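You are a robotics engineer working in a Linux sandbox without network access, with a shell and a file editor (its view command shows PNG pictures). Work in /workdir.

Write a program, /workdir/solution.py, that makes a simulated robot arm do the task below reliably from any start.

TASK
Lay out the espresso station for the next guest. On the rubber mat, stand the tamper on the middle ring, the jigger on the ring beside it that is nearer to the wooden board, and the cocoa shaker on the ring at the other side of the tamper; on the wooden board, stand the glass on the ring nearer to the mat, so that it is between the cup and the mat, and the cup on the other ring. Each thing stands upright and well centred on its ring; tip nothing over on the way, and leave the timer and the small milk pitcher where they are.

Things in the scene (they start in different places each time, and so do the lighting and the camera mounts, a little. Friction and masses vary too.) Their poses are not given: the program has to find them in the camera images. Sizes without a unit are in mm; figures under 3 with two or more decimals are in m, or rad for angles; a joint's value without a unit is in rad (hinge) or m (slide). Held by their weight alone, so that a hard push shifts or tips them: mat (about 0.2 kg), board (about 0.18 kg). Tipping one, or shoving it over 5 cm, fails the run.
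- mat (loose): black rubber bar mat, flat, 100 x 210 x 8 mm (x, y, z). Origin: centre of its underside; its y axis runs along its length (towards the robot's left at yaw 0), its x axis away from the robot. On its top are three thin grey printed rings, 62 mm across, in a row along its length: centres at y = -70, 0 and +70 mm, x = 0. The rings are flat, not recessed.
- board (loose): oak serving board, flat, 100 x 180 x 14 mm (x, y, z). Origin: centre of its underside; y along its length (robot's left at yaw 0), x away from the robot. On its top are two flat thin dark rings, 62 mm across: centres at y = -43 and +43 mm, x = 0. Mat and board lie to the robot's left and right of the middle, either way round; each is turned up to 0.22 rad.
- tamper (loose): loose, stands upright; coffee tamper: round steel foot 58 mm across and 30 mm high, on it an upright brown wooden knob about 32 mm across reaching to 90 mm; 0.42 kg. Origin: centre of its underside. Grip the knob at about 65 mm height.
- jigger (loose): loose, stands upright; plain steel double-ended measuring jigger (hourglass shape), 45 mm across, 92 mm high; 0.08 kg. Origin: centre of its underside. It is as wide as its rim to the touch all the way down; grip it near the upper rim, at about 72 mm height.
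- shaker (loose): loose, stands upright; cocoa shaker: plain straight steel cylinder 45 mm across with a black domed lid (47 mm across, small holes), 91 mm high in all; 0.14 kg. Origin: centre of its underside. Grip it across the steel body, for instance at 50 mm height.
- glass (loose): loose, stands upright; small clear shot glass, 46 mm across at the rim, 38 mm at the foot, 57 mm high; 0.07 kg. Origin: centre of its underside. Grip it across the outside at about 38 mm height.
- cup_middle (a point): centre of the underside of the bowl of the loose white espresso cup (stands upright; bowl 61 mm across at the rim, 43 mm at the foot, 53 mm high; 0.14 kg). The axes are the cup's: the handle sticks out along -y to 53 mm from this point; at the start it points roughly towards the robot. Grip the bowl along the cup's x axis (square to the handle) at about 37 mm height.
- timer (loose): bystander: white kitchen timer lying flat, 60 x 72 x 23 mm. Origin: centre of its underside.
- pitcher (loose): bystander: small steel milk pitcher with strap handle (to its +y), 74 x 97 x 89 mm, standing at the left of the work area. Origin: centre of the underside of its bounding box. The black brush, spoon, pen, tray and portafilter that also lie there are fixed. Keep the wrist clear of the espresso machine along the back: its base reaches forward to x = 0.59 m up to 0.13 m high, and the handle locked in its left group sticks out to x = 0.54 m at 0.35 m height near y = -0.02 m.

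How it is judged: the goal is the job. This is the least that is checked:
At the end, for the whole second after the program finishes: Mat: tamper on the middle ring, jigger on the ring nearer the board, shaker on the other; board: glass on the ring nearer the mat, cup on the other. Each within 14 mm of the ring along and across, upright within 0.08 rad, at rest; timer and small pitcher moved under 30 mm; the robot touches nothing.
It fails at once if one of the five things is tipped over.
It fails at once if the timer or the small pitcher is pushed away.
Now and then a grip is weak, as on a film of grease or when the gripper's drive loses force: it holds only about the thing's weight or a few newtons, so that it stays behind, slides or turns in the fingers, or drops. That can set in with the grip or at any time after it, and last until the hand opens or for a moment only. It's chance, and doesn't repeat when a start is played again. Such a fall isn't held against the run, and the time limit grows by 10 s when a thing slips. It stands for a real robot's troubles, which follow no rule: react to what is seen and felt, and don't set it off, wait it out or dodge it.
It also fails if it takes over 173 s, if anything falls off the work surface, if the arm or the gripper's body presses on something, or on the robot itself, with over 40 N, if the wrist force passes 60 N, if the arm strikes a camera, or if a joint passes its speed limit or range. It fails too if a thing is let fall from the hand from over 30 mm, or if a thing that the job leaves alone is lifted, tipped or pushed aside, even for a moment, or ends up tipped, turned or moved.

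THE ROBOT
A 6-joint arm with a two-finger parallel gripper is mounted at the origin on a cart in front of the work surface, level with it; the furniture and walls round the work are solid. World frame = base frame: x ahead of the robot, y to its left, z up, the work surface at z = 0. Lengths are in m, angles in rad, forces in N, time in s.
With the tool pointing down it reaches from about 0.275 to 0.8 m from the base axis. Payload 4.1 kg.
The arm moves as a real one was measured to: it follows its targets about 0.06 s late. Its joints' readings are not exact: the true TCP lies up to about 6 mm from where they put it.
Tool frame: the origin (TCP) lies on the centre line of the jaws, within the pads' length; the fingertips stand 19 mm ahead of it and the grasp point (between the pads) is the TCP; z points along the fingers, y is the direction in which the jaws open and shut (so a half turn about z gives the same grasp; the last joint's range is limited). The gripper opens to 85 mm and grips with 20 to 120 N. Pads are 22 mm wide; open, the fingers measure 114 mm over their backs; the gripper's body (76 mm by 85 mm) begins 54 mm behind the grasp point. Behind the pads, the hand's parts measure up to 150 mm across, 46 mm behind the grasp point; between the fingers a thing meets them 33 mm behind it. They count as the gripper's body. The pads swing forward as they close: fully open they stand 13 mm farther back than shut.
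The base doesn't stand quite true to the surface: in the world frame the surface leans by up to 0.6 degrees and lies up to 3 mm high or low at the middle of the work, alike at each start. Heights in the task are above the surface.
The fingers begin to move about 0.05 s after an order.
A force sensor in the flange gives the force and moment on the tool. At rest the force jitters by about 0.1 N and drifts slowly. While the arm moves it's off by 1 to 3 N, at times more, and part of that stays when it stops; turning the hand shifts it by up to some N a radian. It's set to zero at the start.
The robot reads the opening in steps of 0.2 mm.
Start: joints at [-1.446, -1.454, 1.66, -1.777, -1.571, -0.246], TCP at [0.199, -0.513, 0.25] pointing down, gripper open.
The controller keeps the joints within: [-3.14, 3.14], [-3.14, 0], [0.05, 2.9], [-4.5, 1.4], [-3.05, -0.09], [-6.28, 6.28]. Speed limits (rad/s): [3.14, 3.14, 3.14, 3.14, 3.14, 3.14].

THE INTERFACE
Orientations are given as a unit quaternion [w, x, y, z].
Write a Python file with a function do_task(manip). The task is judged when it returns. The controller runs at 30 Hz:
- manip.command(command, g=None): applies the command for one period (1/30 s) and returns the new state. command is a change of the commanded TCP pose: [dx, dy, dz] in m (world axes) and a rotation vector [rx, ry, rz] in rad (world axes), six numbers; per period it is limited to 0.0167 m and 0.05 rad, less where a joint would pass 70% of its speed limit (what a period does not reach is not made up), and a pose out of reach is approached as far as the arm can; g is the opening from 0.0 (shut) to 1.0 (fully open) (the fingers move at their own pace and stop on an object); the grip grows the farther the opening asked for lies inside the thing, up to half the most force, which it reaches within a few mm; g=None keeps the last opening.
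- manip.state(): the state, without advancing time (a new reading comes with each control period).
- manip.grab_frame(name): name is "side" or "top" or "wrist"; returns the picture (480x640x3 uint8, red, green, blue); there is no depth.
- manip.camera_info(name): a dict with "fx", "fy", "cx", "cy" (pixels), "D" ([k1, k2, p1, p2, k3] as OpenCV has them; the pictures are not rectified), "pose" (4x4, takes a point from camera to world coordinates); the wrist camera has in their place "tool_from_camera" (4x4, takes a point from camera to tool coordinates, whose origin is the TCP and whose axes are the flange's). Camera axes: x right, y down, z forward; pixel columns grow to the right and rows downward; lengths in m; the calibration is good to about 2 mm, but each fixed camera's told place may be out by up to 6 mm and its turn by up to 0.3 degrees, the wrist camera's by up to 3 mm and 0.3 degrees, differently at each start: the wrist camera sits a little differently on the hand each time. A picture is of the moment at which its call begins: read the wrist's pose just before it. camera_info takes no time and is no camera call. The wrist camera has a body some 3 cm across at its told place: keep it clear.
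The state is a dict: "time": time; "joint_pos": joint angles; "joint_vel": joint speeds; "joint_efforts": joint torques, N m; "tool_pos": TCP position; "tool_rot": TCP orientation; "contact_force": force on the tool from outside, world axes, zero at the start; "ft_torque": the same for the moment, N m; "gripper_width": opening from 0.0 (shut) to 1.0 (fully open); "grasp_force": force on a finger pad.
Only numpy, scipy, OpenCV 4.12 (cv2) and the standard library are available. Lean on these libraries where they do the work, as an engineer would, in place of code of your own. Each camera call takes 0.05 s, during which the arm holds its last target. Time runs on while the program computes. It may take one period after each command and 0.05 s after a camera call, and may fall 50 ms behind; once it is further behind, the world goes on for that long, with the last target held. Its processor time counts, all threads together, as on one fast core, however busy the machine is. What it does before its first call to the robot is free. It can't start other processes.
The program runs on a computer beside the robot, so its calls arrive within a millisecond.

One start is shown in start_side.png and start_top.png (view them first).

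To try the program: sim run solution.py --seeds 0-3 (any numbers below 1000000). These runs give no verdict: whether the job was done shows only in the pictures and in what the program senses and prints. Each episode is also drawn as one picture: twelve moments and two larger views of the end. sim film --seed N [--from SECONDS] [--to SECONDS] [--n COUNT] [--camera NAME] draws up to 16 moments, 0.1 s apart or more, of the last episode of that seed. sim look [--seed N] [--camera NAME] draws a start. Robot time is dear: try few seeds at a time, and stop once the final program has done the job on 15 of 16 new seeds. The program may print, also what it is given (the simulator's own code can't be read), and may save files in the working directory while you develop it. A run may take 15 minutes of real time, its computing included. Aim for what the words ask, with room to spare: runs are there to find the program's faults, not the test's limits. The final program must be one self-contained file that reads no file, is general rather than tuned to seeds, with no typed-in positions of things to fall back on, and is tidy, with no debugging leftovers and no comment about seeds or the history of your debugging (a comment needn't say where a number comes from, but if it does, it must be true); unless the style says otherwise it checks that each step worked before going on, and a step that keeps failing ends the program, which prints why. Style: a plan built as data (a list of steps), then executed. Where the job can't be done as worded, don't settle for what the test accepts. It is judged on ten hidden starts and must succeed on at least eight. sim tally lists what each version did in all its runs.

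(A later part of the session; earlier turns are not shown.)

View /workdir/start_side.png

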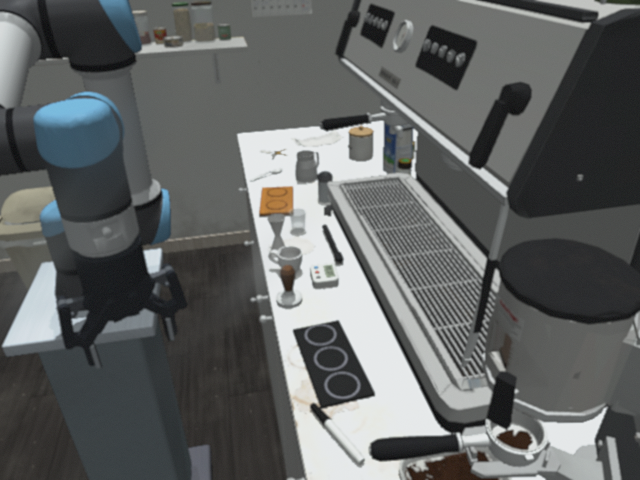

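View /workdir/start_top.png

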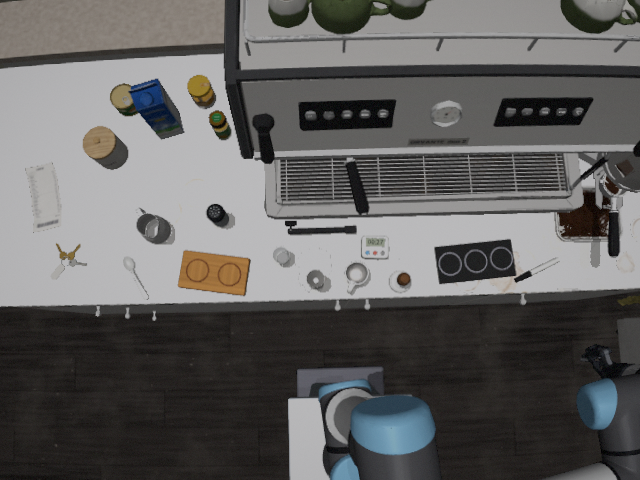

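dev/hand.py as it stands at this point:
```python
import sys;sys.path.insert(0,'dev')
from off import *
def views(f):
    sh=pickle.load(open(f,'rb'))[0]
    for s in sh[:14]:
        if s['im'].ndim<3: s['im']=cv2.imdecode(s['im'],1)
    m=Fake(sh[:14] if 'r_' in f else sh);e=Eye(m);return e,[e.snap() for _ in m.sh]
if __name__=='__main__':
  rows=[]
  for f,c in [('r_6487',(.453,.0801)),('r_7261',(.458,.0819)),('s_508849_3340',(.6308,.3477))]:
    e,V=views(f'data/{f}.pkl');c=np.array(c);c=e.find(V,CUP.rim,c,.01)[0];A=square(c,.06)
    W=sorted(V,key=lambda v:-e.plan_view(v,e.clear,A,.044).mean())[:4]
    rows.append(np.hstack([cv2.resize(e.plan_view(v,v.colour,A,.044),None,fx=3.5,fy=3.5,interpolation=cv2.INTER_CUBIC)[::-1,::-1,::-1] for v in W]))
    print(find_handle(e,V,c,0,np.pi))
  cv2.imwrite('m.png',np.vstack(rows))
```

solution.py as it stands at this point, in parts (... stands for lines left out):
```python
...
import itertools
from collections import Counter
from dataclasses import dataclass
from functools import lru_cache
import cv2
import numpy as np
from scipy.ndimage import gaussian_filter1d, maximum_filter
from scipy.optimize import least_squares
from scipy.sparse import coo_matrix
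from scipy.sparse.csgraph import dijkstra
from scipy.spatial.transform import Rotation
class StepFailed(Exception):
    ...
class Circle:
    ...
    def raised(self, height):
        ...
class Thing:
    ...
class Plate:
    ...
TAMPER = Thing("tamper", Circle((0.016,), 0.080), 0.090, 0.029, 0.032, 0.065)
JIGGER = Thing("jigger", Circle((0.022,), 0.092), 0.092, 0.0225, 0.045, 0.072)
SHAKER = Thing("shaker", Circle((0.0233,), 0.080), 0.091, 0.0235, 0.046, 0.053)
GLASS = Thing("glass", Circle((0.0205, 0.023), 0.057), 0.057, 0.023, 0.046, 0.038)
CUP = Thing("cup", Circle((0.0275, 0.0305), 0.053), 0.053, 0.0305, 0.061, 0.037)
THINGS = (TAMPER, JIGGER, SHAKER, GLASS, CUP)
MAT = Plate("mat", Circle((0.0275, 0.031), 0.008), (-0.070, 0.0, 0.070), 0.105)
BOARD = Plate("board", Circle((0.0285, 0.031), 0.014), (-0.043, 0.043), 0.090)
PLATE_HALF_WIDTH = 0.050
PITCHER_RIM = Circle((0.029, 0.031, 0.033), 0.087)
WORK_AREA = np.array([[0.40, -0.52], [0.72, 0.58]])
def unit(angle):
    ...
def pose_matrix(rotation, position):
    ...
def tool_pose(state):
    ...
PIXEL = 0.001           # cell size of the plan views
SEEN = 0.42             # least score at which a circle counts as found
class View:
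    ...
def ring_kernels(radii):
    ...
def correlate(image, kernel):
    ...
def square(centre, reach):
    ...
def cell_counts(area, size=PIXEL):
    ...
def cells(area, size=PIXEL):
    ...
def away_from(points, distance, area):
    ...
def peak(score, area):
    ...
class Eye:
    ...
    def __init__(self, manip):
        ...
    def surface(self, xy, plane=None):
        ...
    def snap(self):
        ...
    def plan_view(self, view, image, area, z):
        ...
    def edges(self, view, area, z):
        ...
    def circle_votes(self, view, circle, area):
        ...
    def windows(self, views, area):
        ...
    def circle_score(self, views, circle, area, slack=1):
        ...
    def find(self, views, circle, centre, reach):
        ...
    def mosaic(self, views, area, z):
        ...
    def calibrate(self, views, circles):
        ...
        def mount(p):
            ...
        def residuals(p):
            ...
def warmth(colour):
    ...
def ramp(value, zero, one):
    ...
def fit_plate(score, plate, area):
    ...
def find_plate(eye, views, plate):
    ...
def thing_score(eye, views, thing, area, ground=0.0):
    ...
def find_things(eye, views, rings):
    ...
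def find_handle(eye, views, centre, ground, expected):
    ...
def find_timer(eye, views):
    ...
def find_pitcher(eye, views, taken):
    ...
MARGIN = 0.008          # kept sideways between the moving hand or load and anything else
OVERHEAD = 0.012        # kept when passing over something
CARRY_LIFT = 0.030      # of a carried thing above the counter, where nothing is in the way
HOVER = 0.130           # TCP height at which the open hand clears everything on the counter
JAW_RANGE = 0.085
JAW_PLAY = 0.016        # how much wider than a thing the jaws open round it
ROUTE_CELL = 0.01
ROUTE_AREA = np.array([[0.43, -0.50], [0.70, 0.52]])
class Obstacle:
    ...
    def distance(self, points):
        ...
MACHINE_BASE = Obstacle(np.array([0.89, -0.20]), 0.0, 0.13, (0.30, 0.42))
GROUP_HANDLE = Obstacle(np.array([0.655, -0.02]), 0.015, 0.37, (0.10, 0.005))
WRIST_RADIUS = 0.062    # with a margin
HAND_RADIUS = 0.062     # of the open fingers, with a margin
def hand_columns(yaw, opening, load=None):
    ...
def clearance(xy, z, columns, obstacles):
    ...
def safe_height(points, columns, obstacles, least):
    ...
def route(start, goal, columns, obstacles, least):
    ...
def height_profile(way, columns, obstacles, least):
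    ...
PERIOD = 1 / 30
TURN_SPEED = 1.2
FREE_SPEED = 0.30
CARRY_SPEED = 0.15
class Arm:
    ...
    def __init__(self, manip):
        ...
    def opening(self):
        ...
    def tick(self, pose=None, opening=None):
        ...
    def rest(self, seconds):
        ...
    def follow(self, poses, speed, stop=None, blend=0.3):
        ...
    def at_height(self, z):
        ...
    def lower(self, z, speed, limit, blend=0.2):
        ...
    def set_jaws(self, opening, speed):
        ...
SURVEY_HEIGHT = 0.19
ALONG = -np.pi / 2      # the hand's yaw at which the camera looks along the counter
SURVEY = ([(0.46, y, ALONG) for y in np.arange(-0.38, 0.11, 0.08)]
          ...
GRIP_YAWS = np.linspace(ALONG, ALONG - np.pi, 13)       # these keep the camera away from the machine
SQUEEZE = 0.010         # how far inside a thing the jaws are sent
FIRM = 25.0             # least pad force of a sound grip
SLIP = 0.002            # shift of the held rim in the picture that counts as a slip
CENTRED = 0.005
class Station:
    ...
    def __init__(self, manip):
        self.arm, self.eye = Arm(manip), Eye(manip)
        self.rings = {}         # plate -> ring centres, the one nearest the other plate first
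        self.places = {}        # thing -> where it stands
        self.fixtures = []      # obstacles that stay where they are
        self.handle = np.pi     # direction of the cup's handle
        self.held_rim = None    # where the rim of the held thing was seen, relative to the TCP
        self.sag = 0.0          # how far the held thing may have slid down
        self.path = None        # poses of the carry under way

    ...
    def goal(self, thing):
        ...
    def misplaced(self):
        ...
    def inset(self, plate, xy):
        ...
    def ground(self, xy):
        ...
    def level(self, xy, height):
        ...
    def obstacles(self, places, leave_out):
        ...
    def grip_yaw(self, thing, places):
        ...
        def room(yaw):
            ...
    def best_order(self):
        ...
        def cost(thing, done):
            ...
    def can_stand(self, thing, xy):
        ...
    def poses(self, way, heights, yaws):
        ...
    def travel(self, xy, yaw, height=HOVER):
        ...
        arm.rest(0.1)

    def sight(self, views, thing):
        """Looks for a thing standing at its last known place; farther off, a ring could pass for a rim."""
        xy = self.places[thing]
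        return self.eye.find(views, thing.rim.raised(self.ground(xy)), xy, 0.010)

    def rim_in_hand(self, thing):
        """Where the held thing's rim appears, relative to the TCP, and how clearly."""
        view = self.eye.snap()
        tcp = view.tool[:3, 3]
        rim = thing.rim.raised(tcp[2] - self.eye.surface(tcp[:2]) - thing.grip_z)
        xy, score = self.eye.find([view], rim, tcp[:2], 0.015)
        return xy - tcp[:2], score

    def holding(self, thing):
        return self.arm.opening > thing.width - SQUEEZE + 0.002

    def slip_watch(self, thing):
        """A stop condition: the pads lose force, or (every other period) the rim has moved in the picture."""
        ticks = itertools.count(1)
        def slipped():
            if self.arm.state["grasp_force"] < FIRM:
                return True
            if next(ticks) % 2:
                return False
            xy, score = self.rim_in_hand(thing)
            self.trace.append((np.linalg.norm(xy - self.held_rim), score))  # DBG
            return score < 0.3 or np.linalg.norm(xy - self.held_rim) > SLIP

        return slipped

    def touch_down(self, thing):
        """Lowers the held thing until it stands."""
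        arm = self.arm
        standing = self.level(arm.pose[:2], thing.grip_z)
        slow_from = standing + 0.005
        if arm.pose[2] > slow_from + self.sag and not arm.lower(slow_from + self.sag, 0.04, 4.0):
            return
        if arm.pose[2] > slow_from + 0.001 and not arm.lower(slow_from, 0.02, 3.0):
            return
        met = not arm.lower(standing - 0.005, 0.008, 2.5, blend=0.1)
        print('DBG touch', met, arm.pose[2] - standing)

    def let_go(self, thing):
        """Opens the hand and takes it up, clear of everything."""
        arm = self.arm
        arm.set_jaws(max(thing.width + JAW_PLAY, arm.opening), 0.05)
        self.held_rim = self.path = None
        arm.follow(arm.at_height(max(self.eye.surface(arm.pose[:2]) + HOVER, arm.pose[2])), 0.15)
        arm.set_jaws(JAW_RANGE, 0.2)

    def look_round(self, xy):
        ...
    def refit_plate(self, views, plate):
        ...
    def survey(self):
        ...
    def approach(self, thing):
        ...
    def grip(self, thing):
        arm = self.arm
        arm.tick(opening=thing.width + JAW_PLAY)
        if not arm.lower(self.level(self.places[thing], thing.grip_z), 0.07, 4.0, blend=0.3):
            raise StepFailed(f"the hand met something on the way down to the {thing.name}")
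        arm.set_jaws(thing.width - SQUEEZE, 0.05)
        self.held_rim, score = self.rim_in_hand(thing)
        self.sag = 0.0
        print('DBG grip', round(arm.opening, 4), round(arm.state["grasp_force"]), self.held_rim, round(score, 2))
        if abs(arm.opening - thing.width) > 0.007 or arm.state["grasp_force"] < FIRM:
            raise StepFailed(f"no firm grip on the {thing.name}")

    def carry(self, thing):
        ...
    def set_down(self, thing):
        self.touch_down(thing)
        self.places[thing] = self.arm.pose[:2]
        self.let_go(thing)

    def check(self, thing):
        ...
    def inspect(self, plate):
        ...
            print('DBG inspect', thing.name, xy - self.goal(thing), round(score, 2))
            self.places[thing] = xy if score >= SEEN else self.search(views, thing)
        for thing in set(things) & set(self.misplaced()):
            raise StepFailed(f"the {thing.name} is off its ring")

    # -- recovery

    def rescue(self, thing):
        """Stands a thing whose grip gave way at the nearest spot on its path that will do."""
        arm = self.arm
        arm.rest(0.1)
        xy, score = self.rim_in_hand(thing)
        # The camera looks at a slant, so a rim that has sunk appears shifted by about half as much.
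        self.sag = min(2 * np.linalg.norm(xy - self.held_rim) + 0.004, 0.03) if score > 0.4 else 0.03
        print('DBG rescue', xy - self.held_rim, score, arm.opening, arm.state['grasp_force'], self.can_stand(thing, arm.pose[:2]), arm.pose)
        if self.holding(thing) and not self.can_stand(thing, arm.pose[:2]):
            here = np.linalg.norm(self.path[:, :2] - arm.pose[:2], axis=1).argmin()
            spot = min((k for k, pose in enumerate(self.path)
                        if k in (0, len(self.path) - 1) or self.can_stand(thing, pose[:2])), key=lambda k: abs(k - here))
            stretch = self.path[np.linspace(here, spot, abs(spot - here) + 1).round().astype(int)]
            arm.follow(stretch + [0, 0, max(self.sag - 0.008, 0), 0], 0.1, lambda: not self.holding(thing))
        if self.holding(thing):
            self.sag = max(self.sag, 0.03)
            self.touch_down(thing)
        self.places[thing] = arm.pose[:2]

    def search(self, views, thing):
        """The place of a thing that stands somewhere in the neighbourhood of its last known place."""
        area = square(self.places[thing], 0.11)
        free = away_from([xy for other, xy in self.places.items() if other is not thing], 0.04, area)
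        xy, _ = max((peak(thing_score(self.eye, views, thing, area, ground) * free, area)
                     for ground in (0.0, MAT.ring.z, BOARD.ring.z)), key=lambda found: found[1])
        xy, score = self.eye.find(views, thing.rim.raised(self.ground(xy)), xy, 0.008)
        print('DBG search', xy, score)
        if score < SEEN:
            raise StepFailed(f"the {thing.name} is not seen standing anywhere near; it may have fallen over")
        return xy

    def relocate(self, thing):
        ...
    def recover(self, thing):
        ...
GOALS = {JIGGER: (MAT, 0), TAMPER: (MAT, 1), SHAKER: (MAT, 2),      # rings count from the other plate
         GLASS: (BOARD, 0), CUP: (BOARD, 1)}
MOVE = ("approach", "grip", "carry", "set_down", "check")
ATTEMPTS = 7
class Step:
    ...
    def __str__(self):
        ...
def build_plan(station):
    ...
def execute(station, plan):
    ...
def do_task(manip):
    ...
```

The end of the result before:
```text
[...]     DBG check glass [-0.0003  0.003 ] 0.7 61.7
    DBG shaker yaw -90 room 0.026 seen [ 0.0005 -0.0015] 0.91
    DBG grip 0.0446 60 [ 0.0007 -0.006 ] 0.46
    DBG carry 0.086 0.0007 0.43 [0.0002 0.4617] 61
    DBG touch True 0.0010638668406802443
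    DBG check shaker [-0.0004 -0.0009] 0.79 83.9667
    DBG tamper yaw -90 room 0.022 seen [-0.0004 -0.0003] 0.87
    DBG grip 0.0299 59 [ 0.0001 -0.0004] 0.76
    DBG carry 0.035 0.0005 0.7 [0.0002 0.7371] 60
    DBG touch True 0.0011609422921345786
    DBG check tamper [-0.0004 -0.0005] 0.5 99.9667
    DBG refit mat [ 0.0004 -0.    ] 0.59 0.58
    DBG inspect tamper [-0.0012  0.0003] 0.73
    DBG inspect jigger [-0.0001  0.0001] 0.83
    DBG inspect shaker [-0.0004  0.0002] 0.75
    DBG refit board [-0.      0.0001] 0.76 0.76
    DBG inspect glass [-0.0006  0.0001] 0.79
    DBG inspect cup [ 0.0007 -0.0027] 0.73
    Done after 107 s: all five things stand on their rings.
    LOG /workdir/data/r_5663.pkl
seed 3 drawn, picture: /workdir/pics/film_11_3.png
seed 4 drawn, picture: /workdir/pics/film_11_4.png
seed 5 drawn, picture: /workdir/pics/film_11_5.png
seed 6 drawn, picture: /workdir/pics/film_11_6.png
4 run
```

```bash
cd /workdir; cat > dev/ends.py <<'E'
import sys,cv2,numpy as np
ims=[]
for f in sys.argv[1:]:
    im=cv2.imread(f);t=im[675:,600:];t=cv2.resize(t[150:300,90:540],None,fx=2,fy=2,interpolation=cv2.INTER_CUBIC)
    s=cv2.resize(im[450:675,900:1200][40:200,90:210],(225,300),interpolation=cv2.INTER_CUBIC)
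    x=np.hstack([t,cv2.resize(im[675:,:600],(400,300)),s]);cv2.putText(x,f[-14:],(5,20),0,.6,(0,0,255),2);ims.append(x)
cv2.imwrite('m.png',np.vstack(ims))
E
python3 dev/ends.py pics/film_11_*.png
cat > dev/inh.py <<'E'
import sys;sys.path.insert(0,'dev')
from hand import *
def fk(q):
    d=[.1625,0,0,.1333,.0997,.0996];a=[0,-.425,-.3922,0,0,0];al=[np.pi/2,0,0,np.pi/2,-np.pi/2,0]
    T=np.diag([-1.,-1,1,1]);out=[]
    for i in range(6):
        c,s=np.cos(q[i]),np.sin(q[i]);ca,sa=np.cos(al[i]),np.sin(al[i])
        T=T@np.array([[c,-s*ca,s*sa,a[i]*c],[s,c*ca,-c*sa,a[i]*s],[0,sa,ca,d[i]],[0,0,0,1]]);out.append(T[:3,3])
    return out
for f in ['8237','6186','6653','5663']:
    sh,log=pickle.load(open(f'data/r_{f}.pkl','rb'))
    best={}
    for s in log[::2]:
        o=fk(s['joint_pos']);ax=(o[3]-o[2])/.1333
        seg=[o[2]+ax*t for t in np.linspace(-.02,.16,10)]+[o[4]+np.array([0,0,t]) for t in np.linspace(-.12,.02,8)]
        for n,p in dict(lever=[.627,.159,.459],corner=[.645,.2,.437],c2=[.645,.16,.437],handle=[.555,-.021,.352]).items():
            d=min(np.linalg.norm(np.array(seg)-p,axis=1));best[n]=min(best.get(n,(9,)),(round(d,3),round(s['time'],1)))
    print(f,best)
    e,_=views(f'data/r_{f}.pkl')
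    x=[s for s in sh if 44.3<s['state']['gripper_width']*85<45][::12]
    for s in x: s['im']=cv2.imdecode(s['im'],1)
    e.manip=Fake(x);V=[e.snap() for _ in x]
    for r in ((.0233,),(.0225,),(.0215,),(.0205,)):
      for z in (.066,.072,.08):
        o=[e.find([v],Circle(r,z).raised(v.tool[2,3]-.053),v.tool[:2,3],.015) for v in V]
        print(r,z,np.round([(p-v.tool[:2,3])@v.tool[:2,0]*1e3 for (p,_),v in zip(o,V)],1),np.round([q for _,q in o],2))
E
python3 dev/inh.py
```

View /workdir/m.png

```text
8237 {'lever': (np.float64(0.091), 24.6), 'corner': (np.float64(0.095), 24.7), 'c2': (np.float64(0.088), 24.7), 'handle': (np.float64(0.094), 100.5)}
(0.0233,) 0.066 [-1.9 -2.  -1.9 -1.9] [0.4  0.42 0.4  0.39]
(0.0233,) 0.072 [0.5 0.5 0.6 0.5] [0.49 0.51 0.5  0.5 ]
(0.0233,) 0.08 [4.5 4.5 4.5 4.5] [0.52 0.55 0.52 0.54]
(0.0225,) 0.066 [-1.  -1.  -0.7 -0.2] [0.35 0.37 0.36 0.36]
(0.0225,) 0.072 [1.6 1.7 1.6 1.5] [0.44 0.43 0.43 0.44]
(0.0225,) 0.08 [5.1 5.1 5.3 5. ] [0.55 0.58 0.53 0.56]
(0.0215,) 0.066 [0.2 0.1 0.2 0.2] [0.31 0.34 0.32 0.35]
(0.0215,) 0.072 [2.4 2.6 2.8 2.2] [0.37 0.37 0.36 0.37]
(0.0215,) 0.08 [6.2 6.  6.2 6. ] [0.5  0.51 0.49 0.48]
(0.0205,) 0.066 [1.9 1.9 1.9 1.8] [0.33 0.33 0.31 0.32]
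(0.0205,) 0.072 [4.  4.  4.1 4. ] [0.3  0.32 0.36 0.37]
(0.0205,) 0.08 [7.3 7.2 7.3 7.3] [0.43 0.42 0.41 0.42]
6186 {'lever': (np.float64(0.09), 65.1), 'corner': (np.float64(0.09), 72.3), 'c2': (np.float64(0.084), 65.0), 'handle': (np.float64(0.094), 63.4)}
(0.0233,) 0.066 [-1.1] [0.34]
(0.0233,) 0.072 [1.3] [0.41]
(0.0233,) 0.08 [5.5] [0.41]
(0.0225,) 0.066 [0.8] [0.33]
(0.0225,) 0.072 [2.3] [0.35]
(0.0225,) 0.08 [6.3] [0.48]
(0.0215,) 0.066 [1.6] [0.37]
(0.0215,) 0.072 [4.1] [0.29]
(0.0215,) 0.08 [6.7] [0.41]
(0.0205,) 0.066 [2.2] [0.36]
(0.0205,) 0.072 [5.3] [0.34]
(0.0205,) 0.08 [7.9] [0.33]
6653 {'lever': (np.float64(0.09), 34.5), 'corner': (np.float64(0.094), 34.5), 'c2': (np.float64(0.086), 34.5), 'handle': (np.float64(0.094), 90.5)}
(0.0233,) 0.066 [-0.2 -0.3 -0.2 -0.4] [0.43 0.43 0.44 0.42]
(0.0233,) 0.072 [ 3.2  3.2 -2.2  2.9] [0.42 0.39 0.45 0.38]
(0.0233,) 0.08 [6.3 6.6 6.4 6.5] [0.43 0.4  0.4  0.39]
(0.0225,) 0.066 [-18.3 -18.3 -18.2 -18.5] [0.42 0.42 0.38 0.4 ]
(0.0225,) 0.072 [3.6 3.6 3.5 3.6] [0.44 0.42 0.44 0.4 ]
(0.0225,) 0.08 [6.8 7.  6.9 6.9] [0.46 0.43 0.43 0.43]
(0.0215,) 0.066 [-17.2 -17.  -17.  -17.2] [0.47 0.46 0.42 0.44]
(0.0215,) 0.072 [  3.8 -13.6   4.  -13.8] [0.39 0.4  0.37 0.4 ]
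(0.0215,) 0.08 [7.4 8.8 8.1 8.3] [0.4  0.41 0.42 0.4 ]
(0.0205,) 0.066 [-16.  -15.8 -15.9 -16. ] [0.49 0.46 0.43 0.45]
(0.0205,) 0.072 [-12.5 -12.3 -12.4 -12.5] [0.44 0.46 0.43 0.44]
(0.0205,) 0.08 [8.9 9.1 8.9 3.7] [0.43 0.43 0.41 0.4 ]
5663 {'lever': (np.float64(0.091), 64.5), 'corner': (np.float64(0.096), 64.5), 'c2': (np.float64(0.088), 64.5), 'handle': (np.float64(0.094), 35.0)}
(0.0233,) 0.066 [-2.5 -2.5 -2.5 -2.6 -2.5 -2.6 -2.7 -8.9 -2.6 -2.6] [0.4  0.42 0.4  0.44 0.43 0.43 0.45 0.5  0.46 0.47]
(0.0233,) 0.072 [ 0.8  0.8  0.6  0.6  0.6  0.6  0.5  0.5 -5.5  0.6] [0.48 0.44 0.47 0.48 0.5  0.5  0.51 0.54 0.52 0.51]
(0.0233,) 0.08 [4.6 4.5 4.6 4.6 4.5 4.5 4.5 4.5 4.4 4.4] [0.44 0.44 0.43 0.46 0.43 0.44 0.47 0.49 0.47 0.46]
(0.0225,) 0.066 [-1.5 -2.  -1.3 -7.3 -7.5 -7.7 -7.5 -7.9 -7.3 -7.5] [0.33 0.33 0.3  0.37 0.36 0.36 0.42 0.48 0.46 0.45]
(0.0225,) 0.072 [1.3 1.5 1.4 1.3 1.3 1.3 1.2 1.1 1.2 1.2] [0.48 0.44 0.44 0.49 0.49 0.48 0.5  0.53 0.51 0.5 ]
(0.0225,) 0.08 [5.3 5.3 5.4 5.3 5.3 5.1 5.3 5.2 5.2 5.1] [0.45 0.48 0.45 0.5  0.44 0.48 0.5  0.53 0.5  0.49]
(0.0215,) 0.066 [-6.8 -6.  -7.5 -6.7 -6.8 -7.4 -7.  -7.1 -6.6 -6.9] [0.32 0.29 0.29 0.34 0.34 0.37 0.4  0.45 0.47 0.45]
(0.0215,) 0.072 [ 2.   2.   2.2  2.2 -3.2 -3.8 -3.2 -3.6 -3.5 -3.5] [0.35 0.36 0.35 0.39 0.4  0.38 0.45 0.51 0.47 0.46]
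(0.0215,) 0.08 [6.4 6.4 6.3 6.4 6.3 6.3 6.1 6.2 6.2 0.5] [0.46 0.46 0.46 0.49 0.48 0.48 0.51 0.54 0.51 0.51]
(0.0205,) 0.066 [ 1.4  1.5  1.4  1.5  1.4  1.5  1.5 -6.9 -6.1 -6.7] [0.36 0.35 0.36 0.39 0.35 0.38 0.37 0.38 0.37 0.4 ]
(0.0205,) 0.072 [-13.8  -2.1  -3.3 -13.8 -13.9 -13.9 -13.7 -13.8 -13.7 -13.8] [0.36 0.3  0.32 0.37 0.41 0.45 0.45 0.49 0.49 0.45]
(0.0205,) 0.08 [7.  7.  7.2 6.8 6.9 6.8 1.9 1.6 6.8 1.6] [0.42 0.46 0.42 0.48 0.44 0.46 0.48 0.54 0.51 0.52]
```

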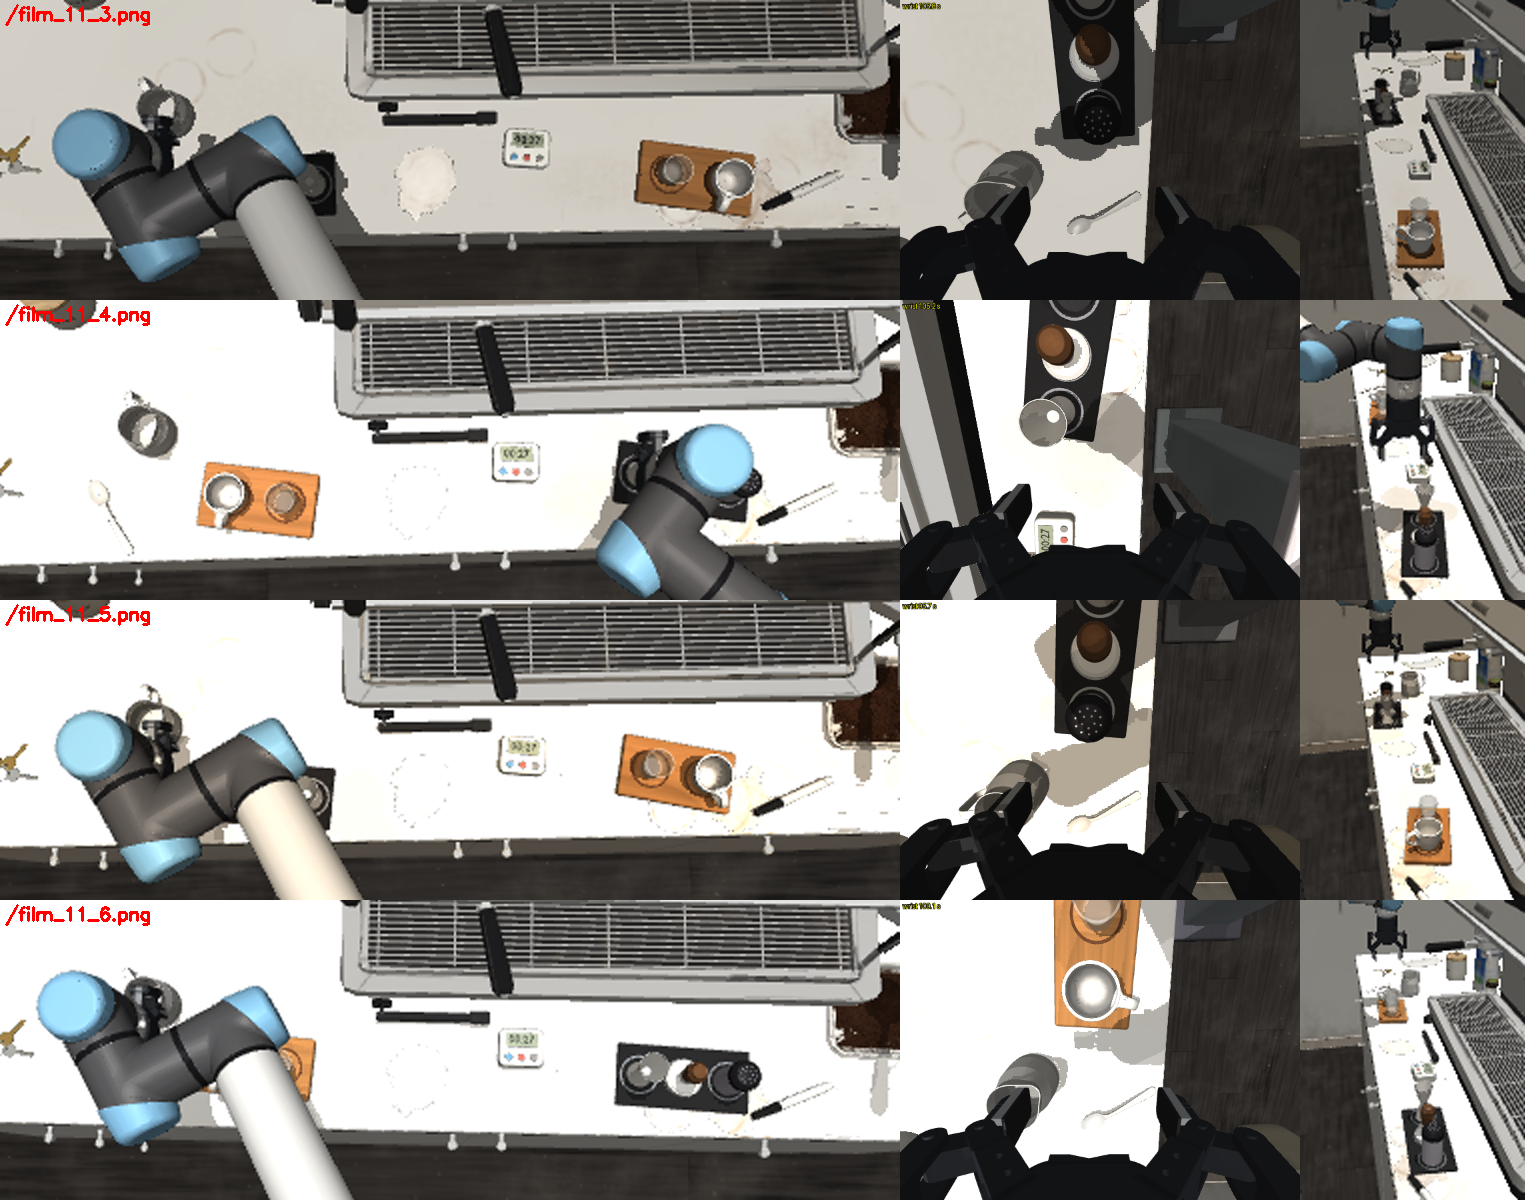

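```bash
cd /workdir; python3 - <<'E'
s=open('solution.py').read()
a=s.index("    def rim_in_hand(");b=s.index("    def holding(")
s=s[:a]+'''    def rim_in_hand(self, thing, expected, reach):
        """Where the held thing's rim appears, relative to the TCP, and how clearly."""
        view = self.eye.snap()
        tcp = view.tool[:3, 3]
        rim = thing.rim.raised(tcp[2] - self.eye.surface(tcp[:2]) - thing.grip_z)
        xy, score = self.eye.find([view], rim, tcp[:2] + expected, reach)
        return xy - tcp[:2], score

'''+s[b:]
s=s.replace('''            xy, score = self.rim_in_hand(thing)
            self.trace.append((np.linalg.norm(xy - self.held_rim), score))  # DBG
            return score < 0.3 or np.linalg.norm(xy - self.held_rim) > SLIP
''','''            xy, score = self.rim_in_hand(thing, self.held_rim, 0.005)
            self.trace.append((np.linalg.norm(xy - self.held_rim), score / self.held_score))  # DBG
            return score < 0.55 * self.held_score or np.linalg.norm(xy - self.held_rim) > SLIP
''')
s=s.replace('''        self.held_rim, score = self.rim_in_hand(thing)
        self.sag = 0.0
''','''        self.held_rim, self.held_score = self.rim_in_hand(thing, np.zeros(2), 0.010)
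''').replace("self.held_rim, round(score, 2))","self.held_rim, round(self.held_score, 2))")
s=s.replace("        self.sag = 0.0          # how far the held thing may have slid down\n","        self.held_score = None  # and how clearly\n")
s=s.replace("self.held_rim = self.path = None","self.path = None")
a=s.index("    def touch_down(");b=s.index("    def let_go(")
s=s[:a]+'''    def touch_down(self, thing, speed):
        """Lowers the held thing until it stands, creeping over the last few millimetres."""
        arm = self.arm
        standing = self.level(arm.pose[:2], thing.grip_z)
        if arm.pose[2] < standing + 0.007 or arm.lower(standing + 0.006, speed, 3.5):
            met = not arm.lower(standing - 0.005, 0.008, 2.5, blend=0.1)
        print('DBG touch', arm.pose[2] - standing)

'''+s[b:]
s=s.replace("        self.touch_down(thing)\n        self.places[thing] = self.arm.pose[:2]","        self.touch_down(thing, 0.035)\n        self.places[thing] = self.arm.pose[:2]")
a=s.index("    def rescue(");b=s.index("    def search(")
s=s[:a]+'''    def rescue(self, thing):
        """Stands a thing whose grip gave way at the nearest spot on its path that will do."""
        arm = self.arm
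        arm.rest(0.07)
        print('DBG rescue', self.rim_in_hand(thing, self.held_rim, 0.015), arm.opening, arm.state['grasp_force'], self.can_stand(thing, arm.pose[:2]), arm.pose)
        if self.holding(thing) and not self.can_stand(thing, arm.pose[:2]):
            xy, score = self.rim_in_hand(thing, self.held_rim, 0.015)
            # The camera looks at a slant, so a rim that has sunk appears shifted by about half as much.
            sunk = 2 * np.linalg.norm(xy - self.held_rim) if score > 0.7 * self.held_score else 0.025
            here = np.linalg.norm(self.path[:, :2] - arm.pose[:2], axis=1).argmin()
            spot = min((k for k, pose in enumerate(self.path)
                        if k in (0, len(self.path) - 1) or self.can_stand(thing, pose[:2])), key=lambda k: abs(k - here))
            stretch = self.path[np.linspace(here, spot, abs(spot - here) + 1).round().astype(int)]
            if spot != here:
                arm.follow(stretch + [0, 0, sunk, 0], 0.1, lambda: not self.holding(thing), 0.2)
        if self.holding(thing):
            self.touch_down(thing, 0.025)
        self.places[thing] = arm.pose[:2]

'''+s[b:]
open('solution.py','w').write(s)
E
cat > dev/inject.py <<'E'

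_cmd0=_Log.command
_INJ={0:(2.6,.3),2:(2.5,.07),4:(0.3,9),6:(2.3,.12),8:(2.6,.3)}
def _cmd(s,c,g=None):
    d=s.__dict__;st=s.m.state();t=st['time']
    d.setdefault('n',-1);d.setdefault('t0',None);d.setdefault('g',1.0);d.setdefault('on',False)
    if g is not None:
        if g>s.g+1e-4: s.t0=None;s.on=False
        s.g=g
    if s.t0 is None and g is None and st['grasp_force']>40: s.n+=1;s.t0=t;s.w=st['gripper_width'];s.k=0
    act=False
    if s.t0 is not None and s.n in _INJ and t>s.t0+_INJ[s.n][0]:
        s.k+=1
        if s.k==1: s.t1=t;print('INJECT',round(t,2),_INJ[s.n],st['tool_pos'])
        act=t<s.t1+_INJ[s.n][1]
    r=dict(_cmd0(s,c,s.w+3.5/85 if act else s.g))
    if act: r['grasp_force']=60.
    return r
_Log.command=_cmd
E
cat solution.py dev/wrap.py dev/inject.py > dev/inj.py; sim run dev/inj.py --seeds 7-8
```

```text
seed 7: ran (106.44 s, 7.06 s of it while the program computed)
  peaks (forces smoothed over 0.04 s; joint_speed as a share of its limit): {'wrist_N': 16.0, 'joint_speed': 0.47}
  printed:
    DBG [ 0.5342 -0.084 ] [0.5828 0.4938] 0.5673530697822571 [ 0.0009 -0.      0.0003] [ 0.0729  0.006  -0.1224] 3.261592653589794 {'tamper': array([0.5077, 0.1651]), 'jigger': array([0.6215, 0.3394]), 'shaker': array([0.4487, 0.0904]), 'glass': array([ 0.4448, -0.1341]), 'cup': array([ 0.4549, -0.0212])}
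    DBG shaker yaw -90 room 0.023 seen [ 0.0002 -0.0019] 0.9
    DBG grip 0.0446 60 [ 0.0014 -0.0057] 0.55
    INJECT 28.8 (2.6, 0.3) [0.4403 0.1504 0.0839]
    DBG carry 0.031 0.0004 0.97 [0.0051 0.7823] 60
    29.0 s, carry shaker: the grip on the shaker gave way
    DBG rescue (array([ 0.0018, -0.0201]), 0.3896302282810211) 0.04818425058548009 60.0 False [ 0.4401  0.1717  0.084  -1.5708]
    DBG touch 0.030159371183817597
    DBG relocate [ 0.     -0.0089] 0.8343812227249146
    DBG refit mat [ 0. -0.] 0.82 0.81
    DBG search [0.4443 0.1918] 0.8147781491279602
    DBG shaker yaw -165 room 0.021 seen [-0.0019  0.0003] 0.9
    DBG grip 0.0446 60 [-0.0046 -0.0027] 0.52
    DBG carry 0.031 0.0004 0.93 [0.0002 1.0319] 61
    DBG touch -0.0005700799034276394
    DBG check shaker [-0.0016 -0.0006] 0.83 49.8083
    DBG tamper yaw -120 room 0.017 seen [ 0.0001 -0.0008] 0.82
    DBG grip 0.0303 59 [ 0.0004 -0.0005] 0.69
    INJECT 56.02 (2.5, 0.07) [0.4819 0.2088 0.0957]
    DBG carry 0.031 0.0002 0.96 [0.0004 0.9801] 6
    56.2 s, carry tamper: the grip on the tamper gave way
    DBG rescue (array([0.0087, 0.01  ]), 0.30187979340553284) 0.02806692037470726 10.162432984798215 False [ 0.4802  0.2248  0.096  -2.0944]
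    DBG touch 0.02973314616493107
    DBG relocate [-0.0058 -0.0095] 0.7251763343811035
    DBG refit mat [0.0001 0.0002] 0.76 0.75
    DBG search [0.4762 0.2017] 0.7811978459358215
    DBG tamper yaw -90 room 0.034 seen [ 0.0001 -0.0009] 0.63
    DBG grip 0.0303 59 [0.0004 0.0002] 0.57
    DBG carry 0.031 0.0019 1.0 [0.0021 1.0934] 61
    68.9 s, carry tamper: the grip on the tamper gave way
    DBG rescue (array([ 0.0008, -0.0018]), 0.6073898673057556) 0.030175995316159256 60.60279723853455 True [ 0.4794  0.2136  0.096  -1.5708]
    DBG touch 0.0033097189463124205
    DBG relocate [-0.0004 -0.0009] 0.5320907235145569
    DBG tamper yaw -90 room 0.034 seen [-0.0001  0.0003] 0.54
    DBG grip 0.0303 59 [0.0005 0.0006] 0.56
    INJECT 76.32 (0.3, 9) [0.4792 0.2128 0.0663]
    DBG carry 0.031 0.0005 1.0 [0.0027 0.9779] 60
    76.6 s, carry tamper: the grip on the tamper gave way
    DBG rescue (array([-0.0012, -0.0047]), 0.46659326553344727) 0.03390743559718969 60.0 True [ 0.479   0.2127  0.0742 -1.5708]
    DBG touch -0.0049999999999999975
    DBG relocate [-0.0003  0.0003] 0.5552894473075867
    DBG tamper yaw -90 room 0.034 seen [-0.0003 -0.0004] 0.55
    DBG grip 0.0303 59 [0.0004 0.0004] 0.56
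    DBG carry 0.031 0.0005 0.96 [0.0005 1.1082] 60
    DBG touch -0.00036766899779119844
    DBG check tamper [-0.0006 -0.0007] 0.51 91.85
    DBG cup yaw -173 room 0.020 seen [0.0008 0.0004] 0.76
    DBG grip 0.0579 62 [-0.0002 -0.0003] 0.66
    INJECT 98.63 (2.3, 0.12) [ 0.4614 -0.0506  0.0754]
    DBG carry 0.063 0.0005 0.99 [0.0052 0.5451] 60
    98.8 s, carry cup: the grip on the cup gave way
    DBG rescue (array([0.0119, 0.001 ]), 0.25193822383880615) 0.06002751756440281 0.0 False [ 0.4665 -0.0626  0.0879 -3.0216]
    DBG relocate [-0.0049  0.0087] 0.09623822569847107
    DBG search [ 0.5244 -0.0905] 0.3784887492656708
    Giving up: the cup is not seen standing anywhere near; it may have fallen over
    LOG /workdir/data/r_7177.pkl
seed 8: ran (118.97 s, 6.62 s of it while the program computed)
  peaks (forces smoothed over 0.04 s; joint_speed as a share of its limit): {'wrist_N': 21.29, 'joint_speed': 0.48}
  printed:
    DBG [ 0.533  -0.0797] [0.584  0.5062] 0.6215367317199707 [ 0.0009 -0.0111 -0.0066] [ 0.0727  0.0055 -0.1224] 3.261592653589794 {'tamper': array([0.4459, 0.0894]), 'jigger': array([ 0.4451, -0.1355]), 'shaker': array([ 0.44  , -0.0173]), 'glass': array([0.5072, 0.1609]), 'cup': array([0.6277, 0.3392])}
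    DBG shaker yaw -105 room 0.020 seen [ 0.0001 -0.001 ] 0.92
    DBG grip 0.0446 60 [ 0.0007 -0.0058] 0.51
    INJECT 27.97 (2.6, 0.3) [ 0.4706 -0.0686  0.0905]
    DBG carry 0.073 0.0004 0.98 [0.0056 0.9039] 60
    28.2 s, carry shaker: the grip on the shaker gave way
    DBG rescue (array([-0.0024, -0.0105]), 0.5116915702819824) 0.04818425058548009 60.0 False [ 0.4846 -0.0845  0.0908 -1.8326]
    DBG touch 0.03508558157301725
    DBG relocate [-0.0021  0.0024] 0.9101094007492065
    DBG shaker yaw -105 room 0.020 seen [-0.0001 -0.0001] 0.91
    DBG grip 0.0458 17 [ 0.001  -0.0052] 0.52
    35.3 s, grip shaker: no firm grip on the shaker
    DBG relocate [ 0.0002 -0.0002] 0.9174238443374634
    DBG shaker yaw -105 room 0.020 seen [0.0001 0.0001] 0.91
    DBG grip 0.0446 60 [ 0.0009 -0.005 ] 0.51
    INJECT 43.16 (2.5, 0.07) [ 0.4852 -0.0854  0.091 ]
    DBG carry 0.073 0.0004 0.96 [0.0002 1.0045] 1
    43.3 s, carry shaker: the grip on the shaker gave way
    DBG rescue (array([-0.003, -0.01 ]), 0.4805891811847687) 0.04477728337236534 60.69881041195913 False [ 0.494  -0.0946  0.0985 -1.8326]
    DBG touch 0.02334689990601259
    DBG relocate [ 0.0053 -0.0028] 0.8886415958404541
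    DBG shaker yaw -105 room 0.020 seen [ 0.0001 -0.0001] 0.9
    DBG grip 0.0446 60 [ 0.0009 -0.0051] 0.49
    DBG carry 0.073 0.0004 0.96 [0.0002 1.0193] 61
    DBG touch 0.0009642999147816966
    DBG check shaker [0.0006 0.0003] 0.77 61.4333
    DBG tamper yaw -90 room 0.027 seen [ 0.0002 -0.0004] 0.91
    DBG grip 0.0307 59 [0.0008 0.0001] 0.75
    INJECT 66.23 (0.3, 9) [0.446  0.0894 0.0671]
    DBG carry 0.061 0.0006 1.0 [0.0028 1.0171] 60
    66.5 s, carry tamper: the grip on the tamper gave way
    DBG rescue (array([-0.0002, -0.005 ]), 0.6430306434631348) 0.034231908665105386 60.0 True [ 0.4459  0.0894  0.075  -1.5708]
    DBG touch -0.0049999999999999975
    DBG relocate [ 0.0001 -0.0004] 0.9159421920776367
    DBG tamper yaw -90 room 0.027 seen [0. 0.] 0.92
    DBG grip 0.0307 59 [0.0008 0.0004] 0.75
    DBG carry 0.061 0.0005 0.95 [0.0001 0.9648] 60
    DBG touch 0.0011245967639787469
    DBG check tamper [0.0006 0.0001] 0.57 85.2833
    DBG jigger yaw -90 room 0.043 seen [0.0006 0.0004] 0.9
    DBG grip 0.0427 60 [ 0.0012 -0.0004] 0.74
    INJECT 90.97 (2.3, 0.12) [ 0.4677 -0.1592  0.1051]
    DBG carry 0.034 0.0003 0.99 [0.0033 0.438 ] 60
    91.2 s, carry jigger: the grip on the jigger gave way
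    DBG rescue (array([ 0.001 , -0.0113]), 0.3319127857685089) 0.04477728337236534 0.18567720609553362 True [ 0.4772 -0.1761  0.1052 -1.5708]
    DBG touch 0.030329948823693942
    DBG relocate [-0.0001 -0.0012] 0.8807072043418884
    DBG jigger yaw -90 room 0.040 seen [ 0.     -0.0001] 0.88
    DBG grip 0.0423 60 [ 0.0014 -0.0005] 0.75
    DBG carry 0.034 0.0002 0.96 [0.0002 0.9904] 61
    DBG touch 0.00024266794081702348
    DBG check jigger [0.     0.0002] 0.86 102.8667
    DBG cup yaw -173 room 0.047 seen [ 0.0017 -0.001 ] 0.76
    DBG grip 0.0579 63 [ 0.0024 -0.0008] 0.7
    INJECT 110.93 (2.6, 0.3) [0.578  0.3714 0.0652]
    DBG carry 0.029 0.0005 0.98 [0.0046 0.5448] 60
    111.2 s, carry cup: the grip on the cup gave way
    DBG rescue (array([0.0004, 0.0014]), 0.4104783236980438) 0.06148764637002342 60.0 False [ 0.5577  0.377   0.0657 -3.0216]
    DBG relocate [-0.0091  0.0033] 0.07211017608642578
    DBG refit board [-0.002 -0.   ] 0.77 0.83
    DBG search [0.5035 0.2942] 0.3768697679042816
    Giving up: the cup is not seen standing anywhere near; it may have fallen over
    LOG /workdir/data/r_6364.pkl
seed 7 drawn, picture: /workdir/pics/film_13_7.png
seed 8 drawn, picture: /workdir/pics/film_13_8.png
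2 run
```

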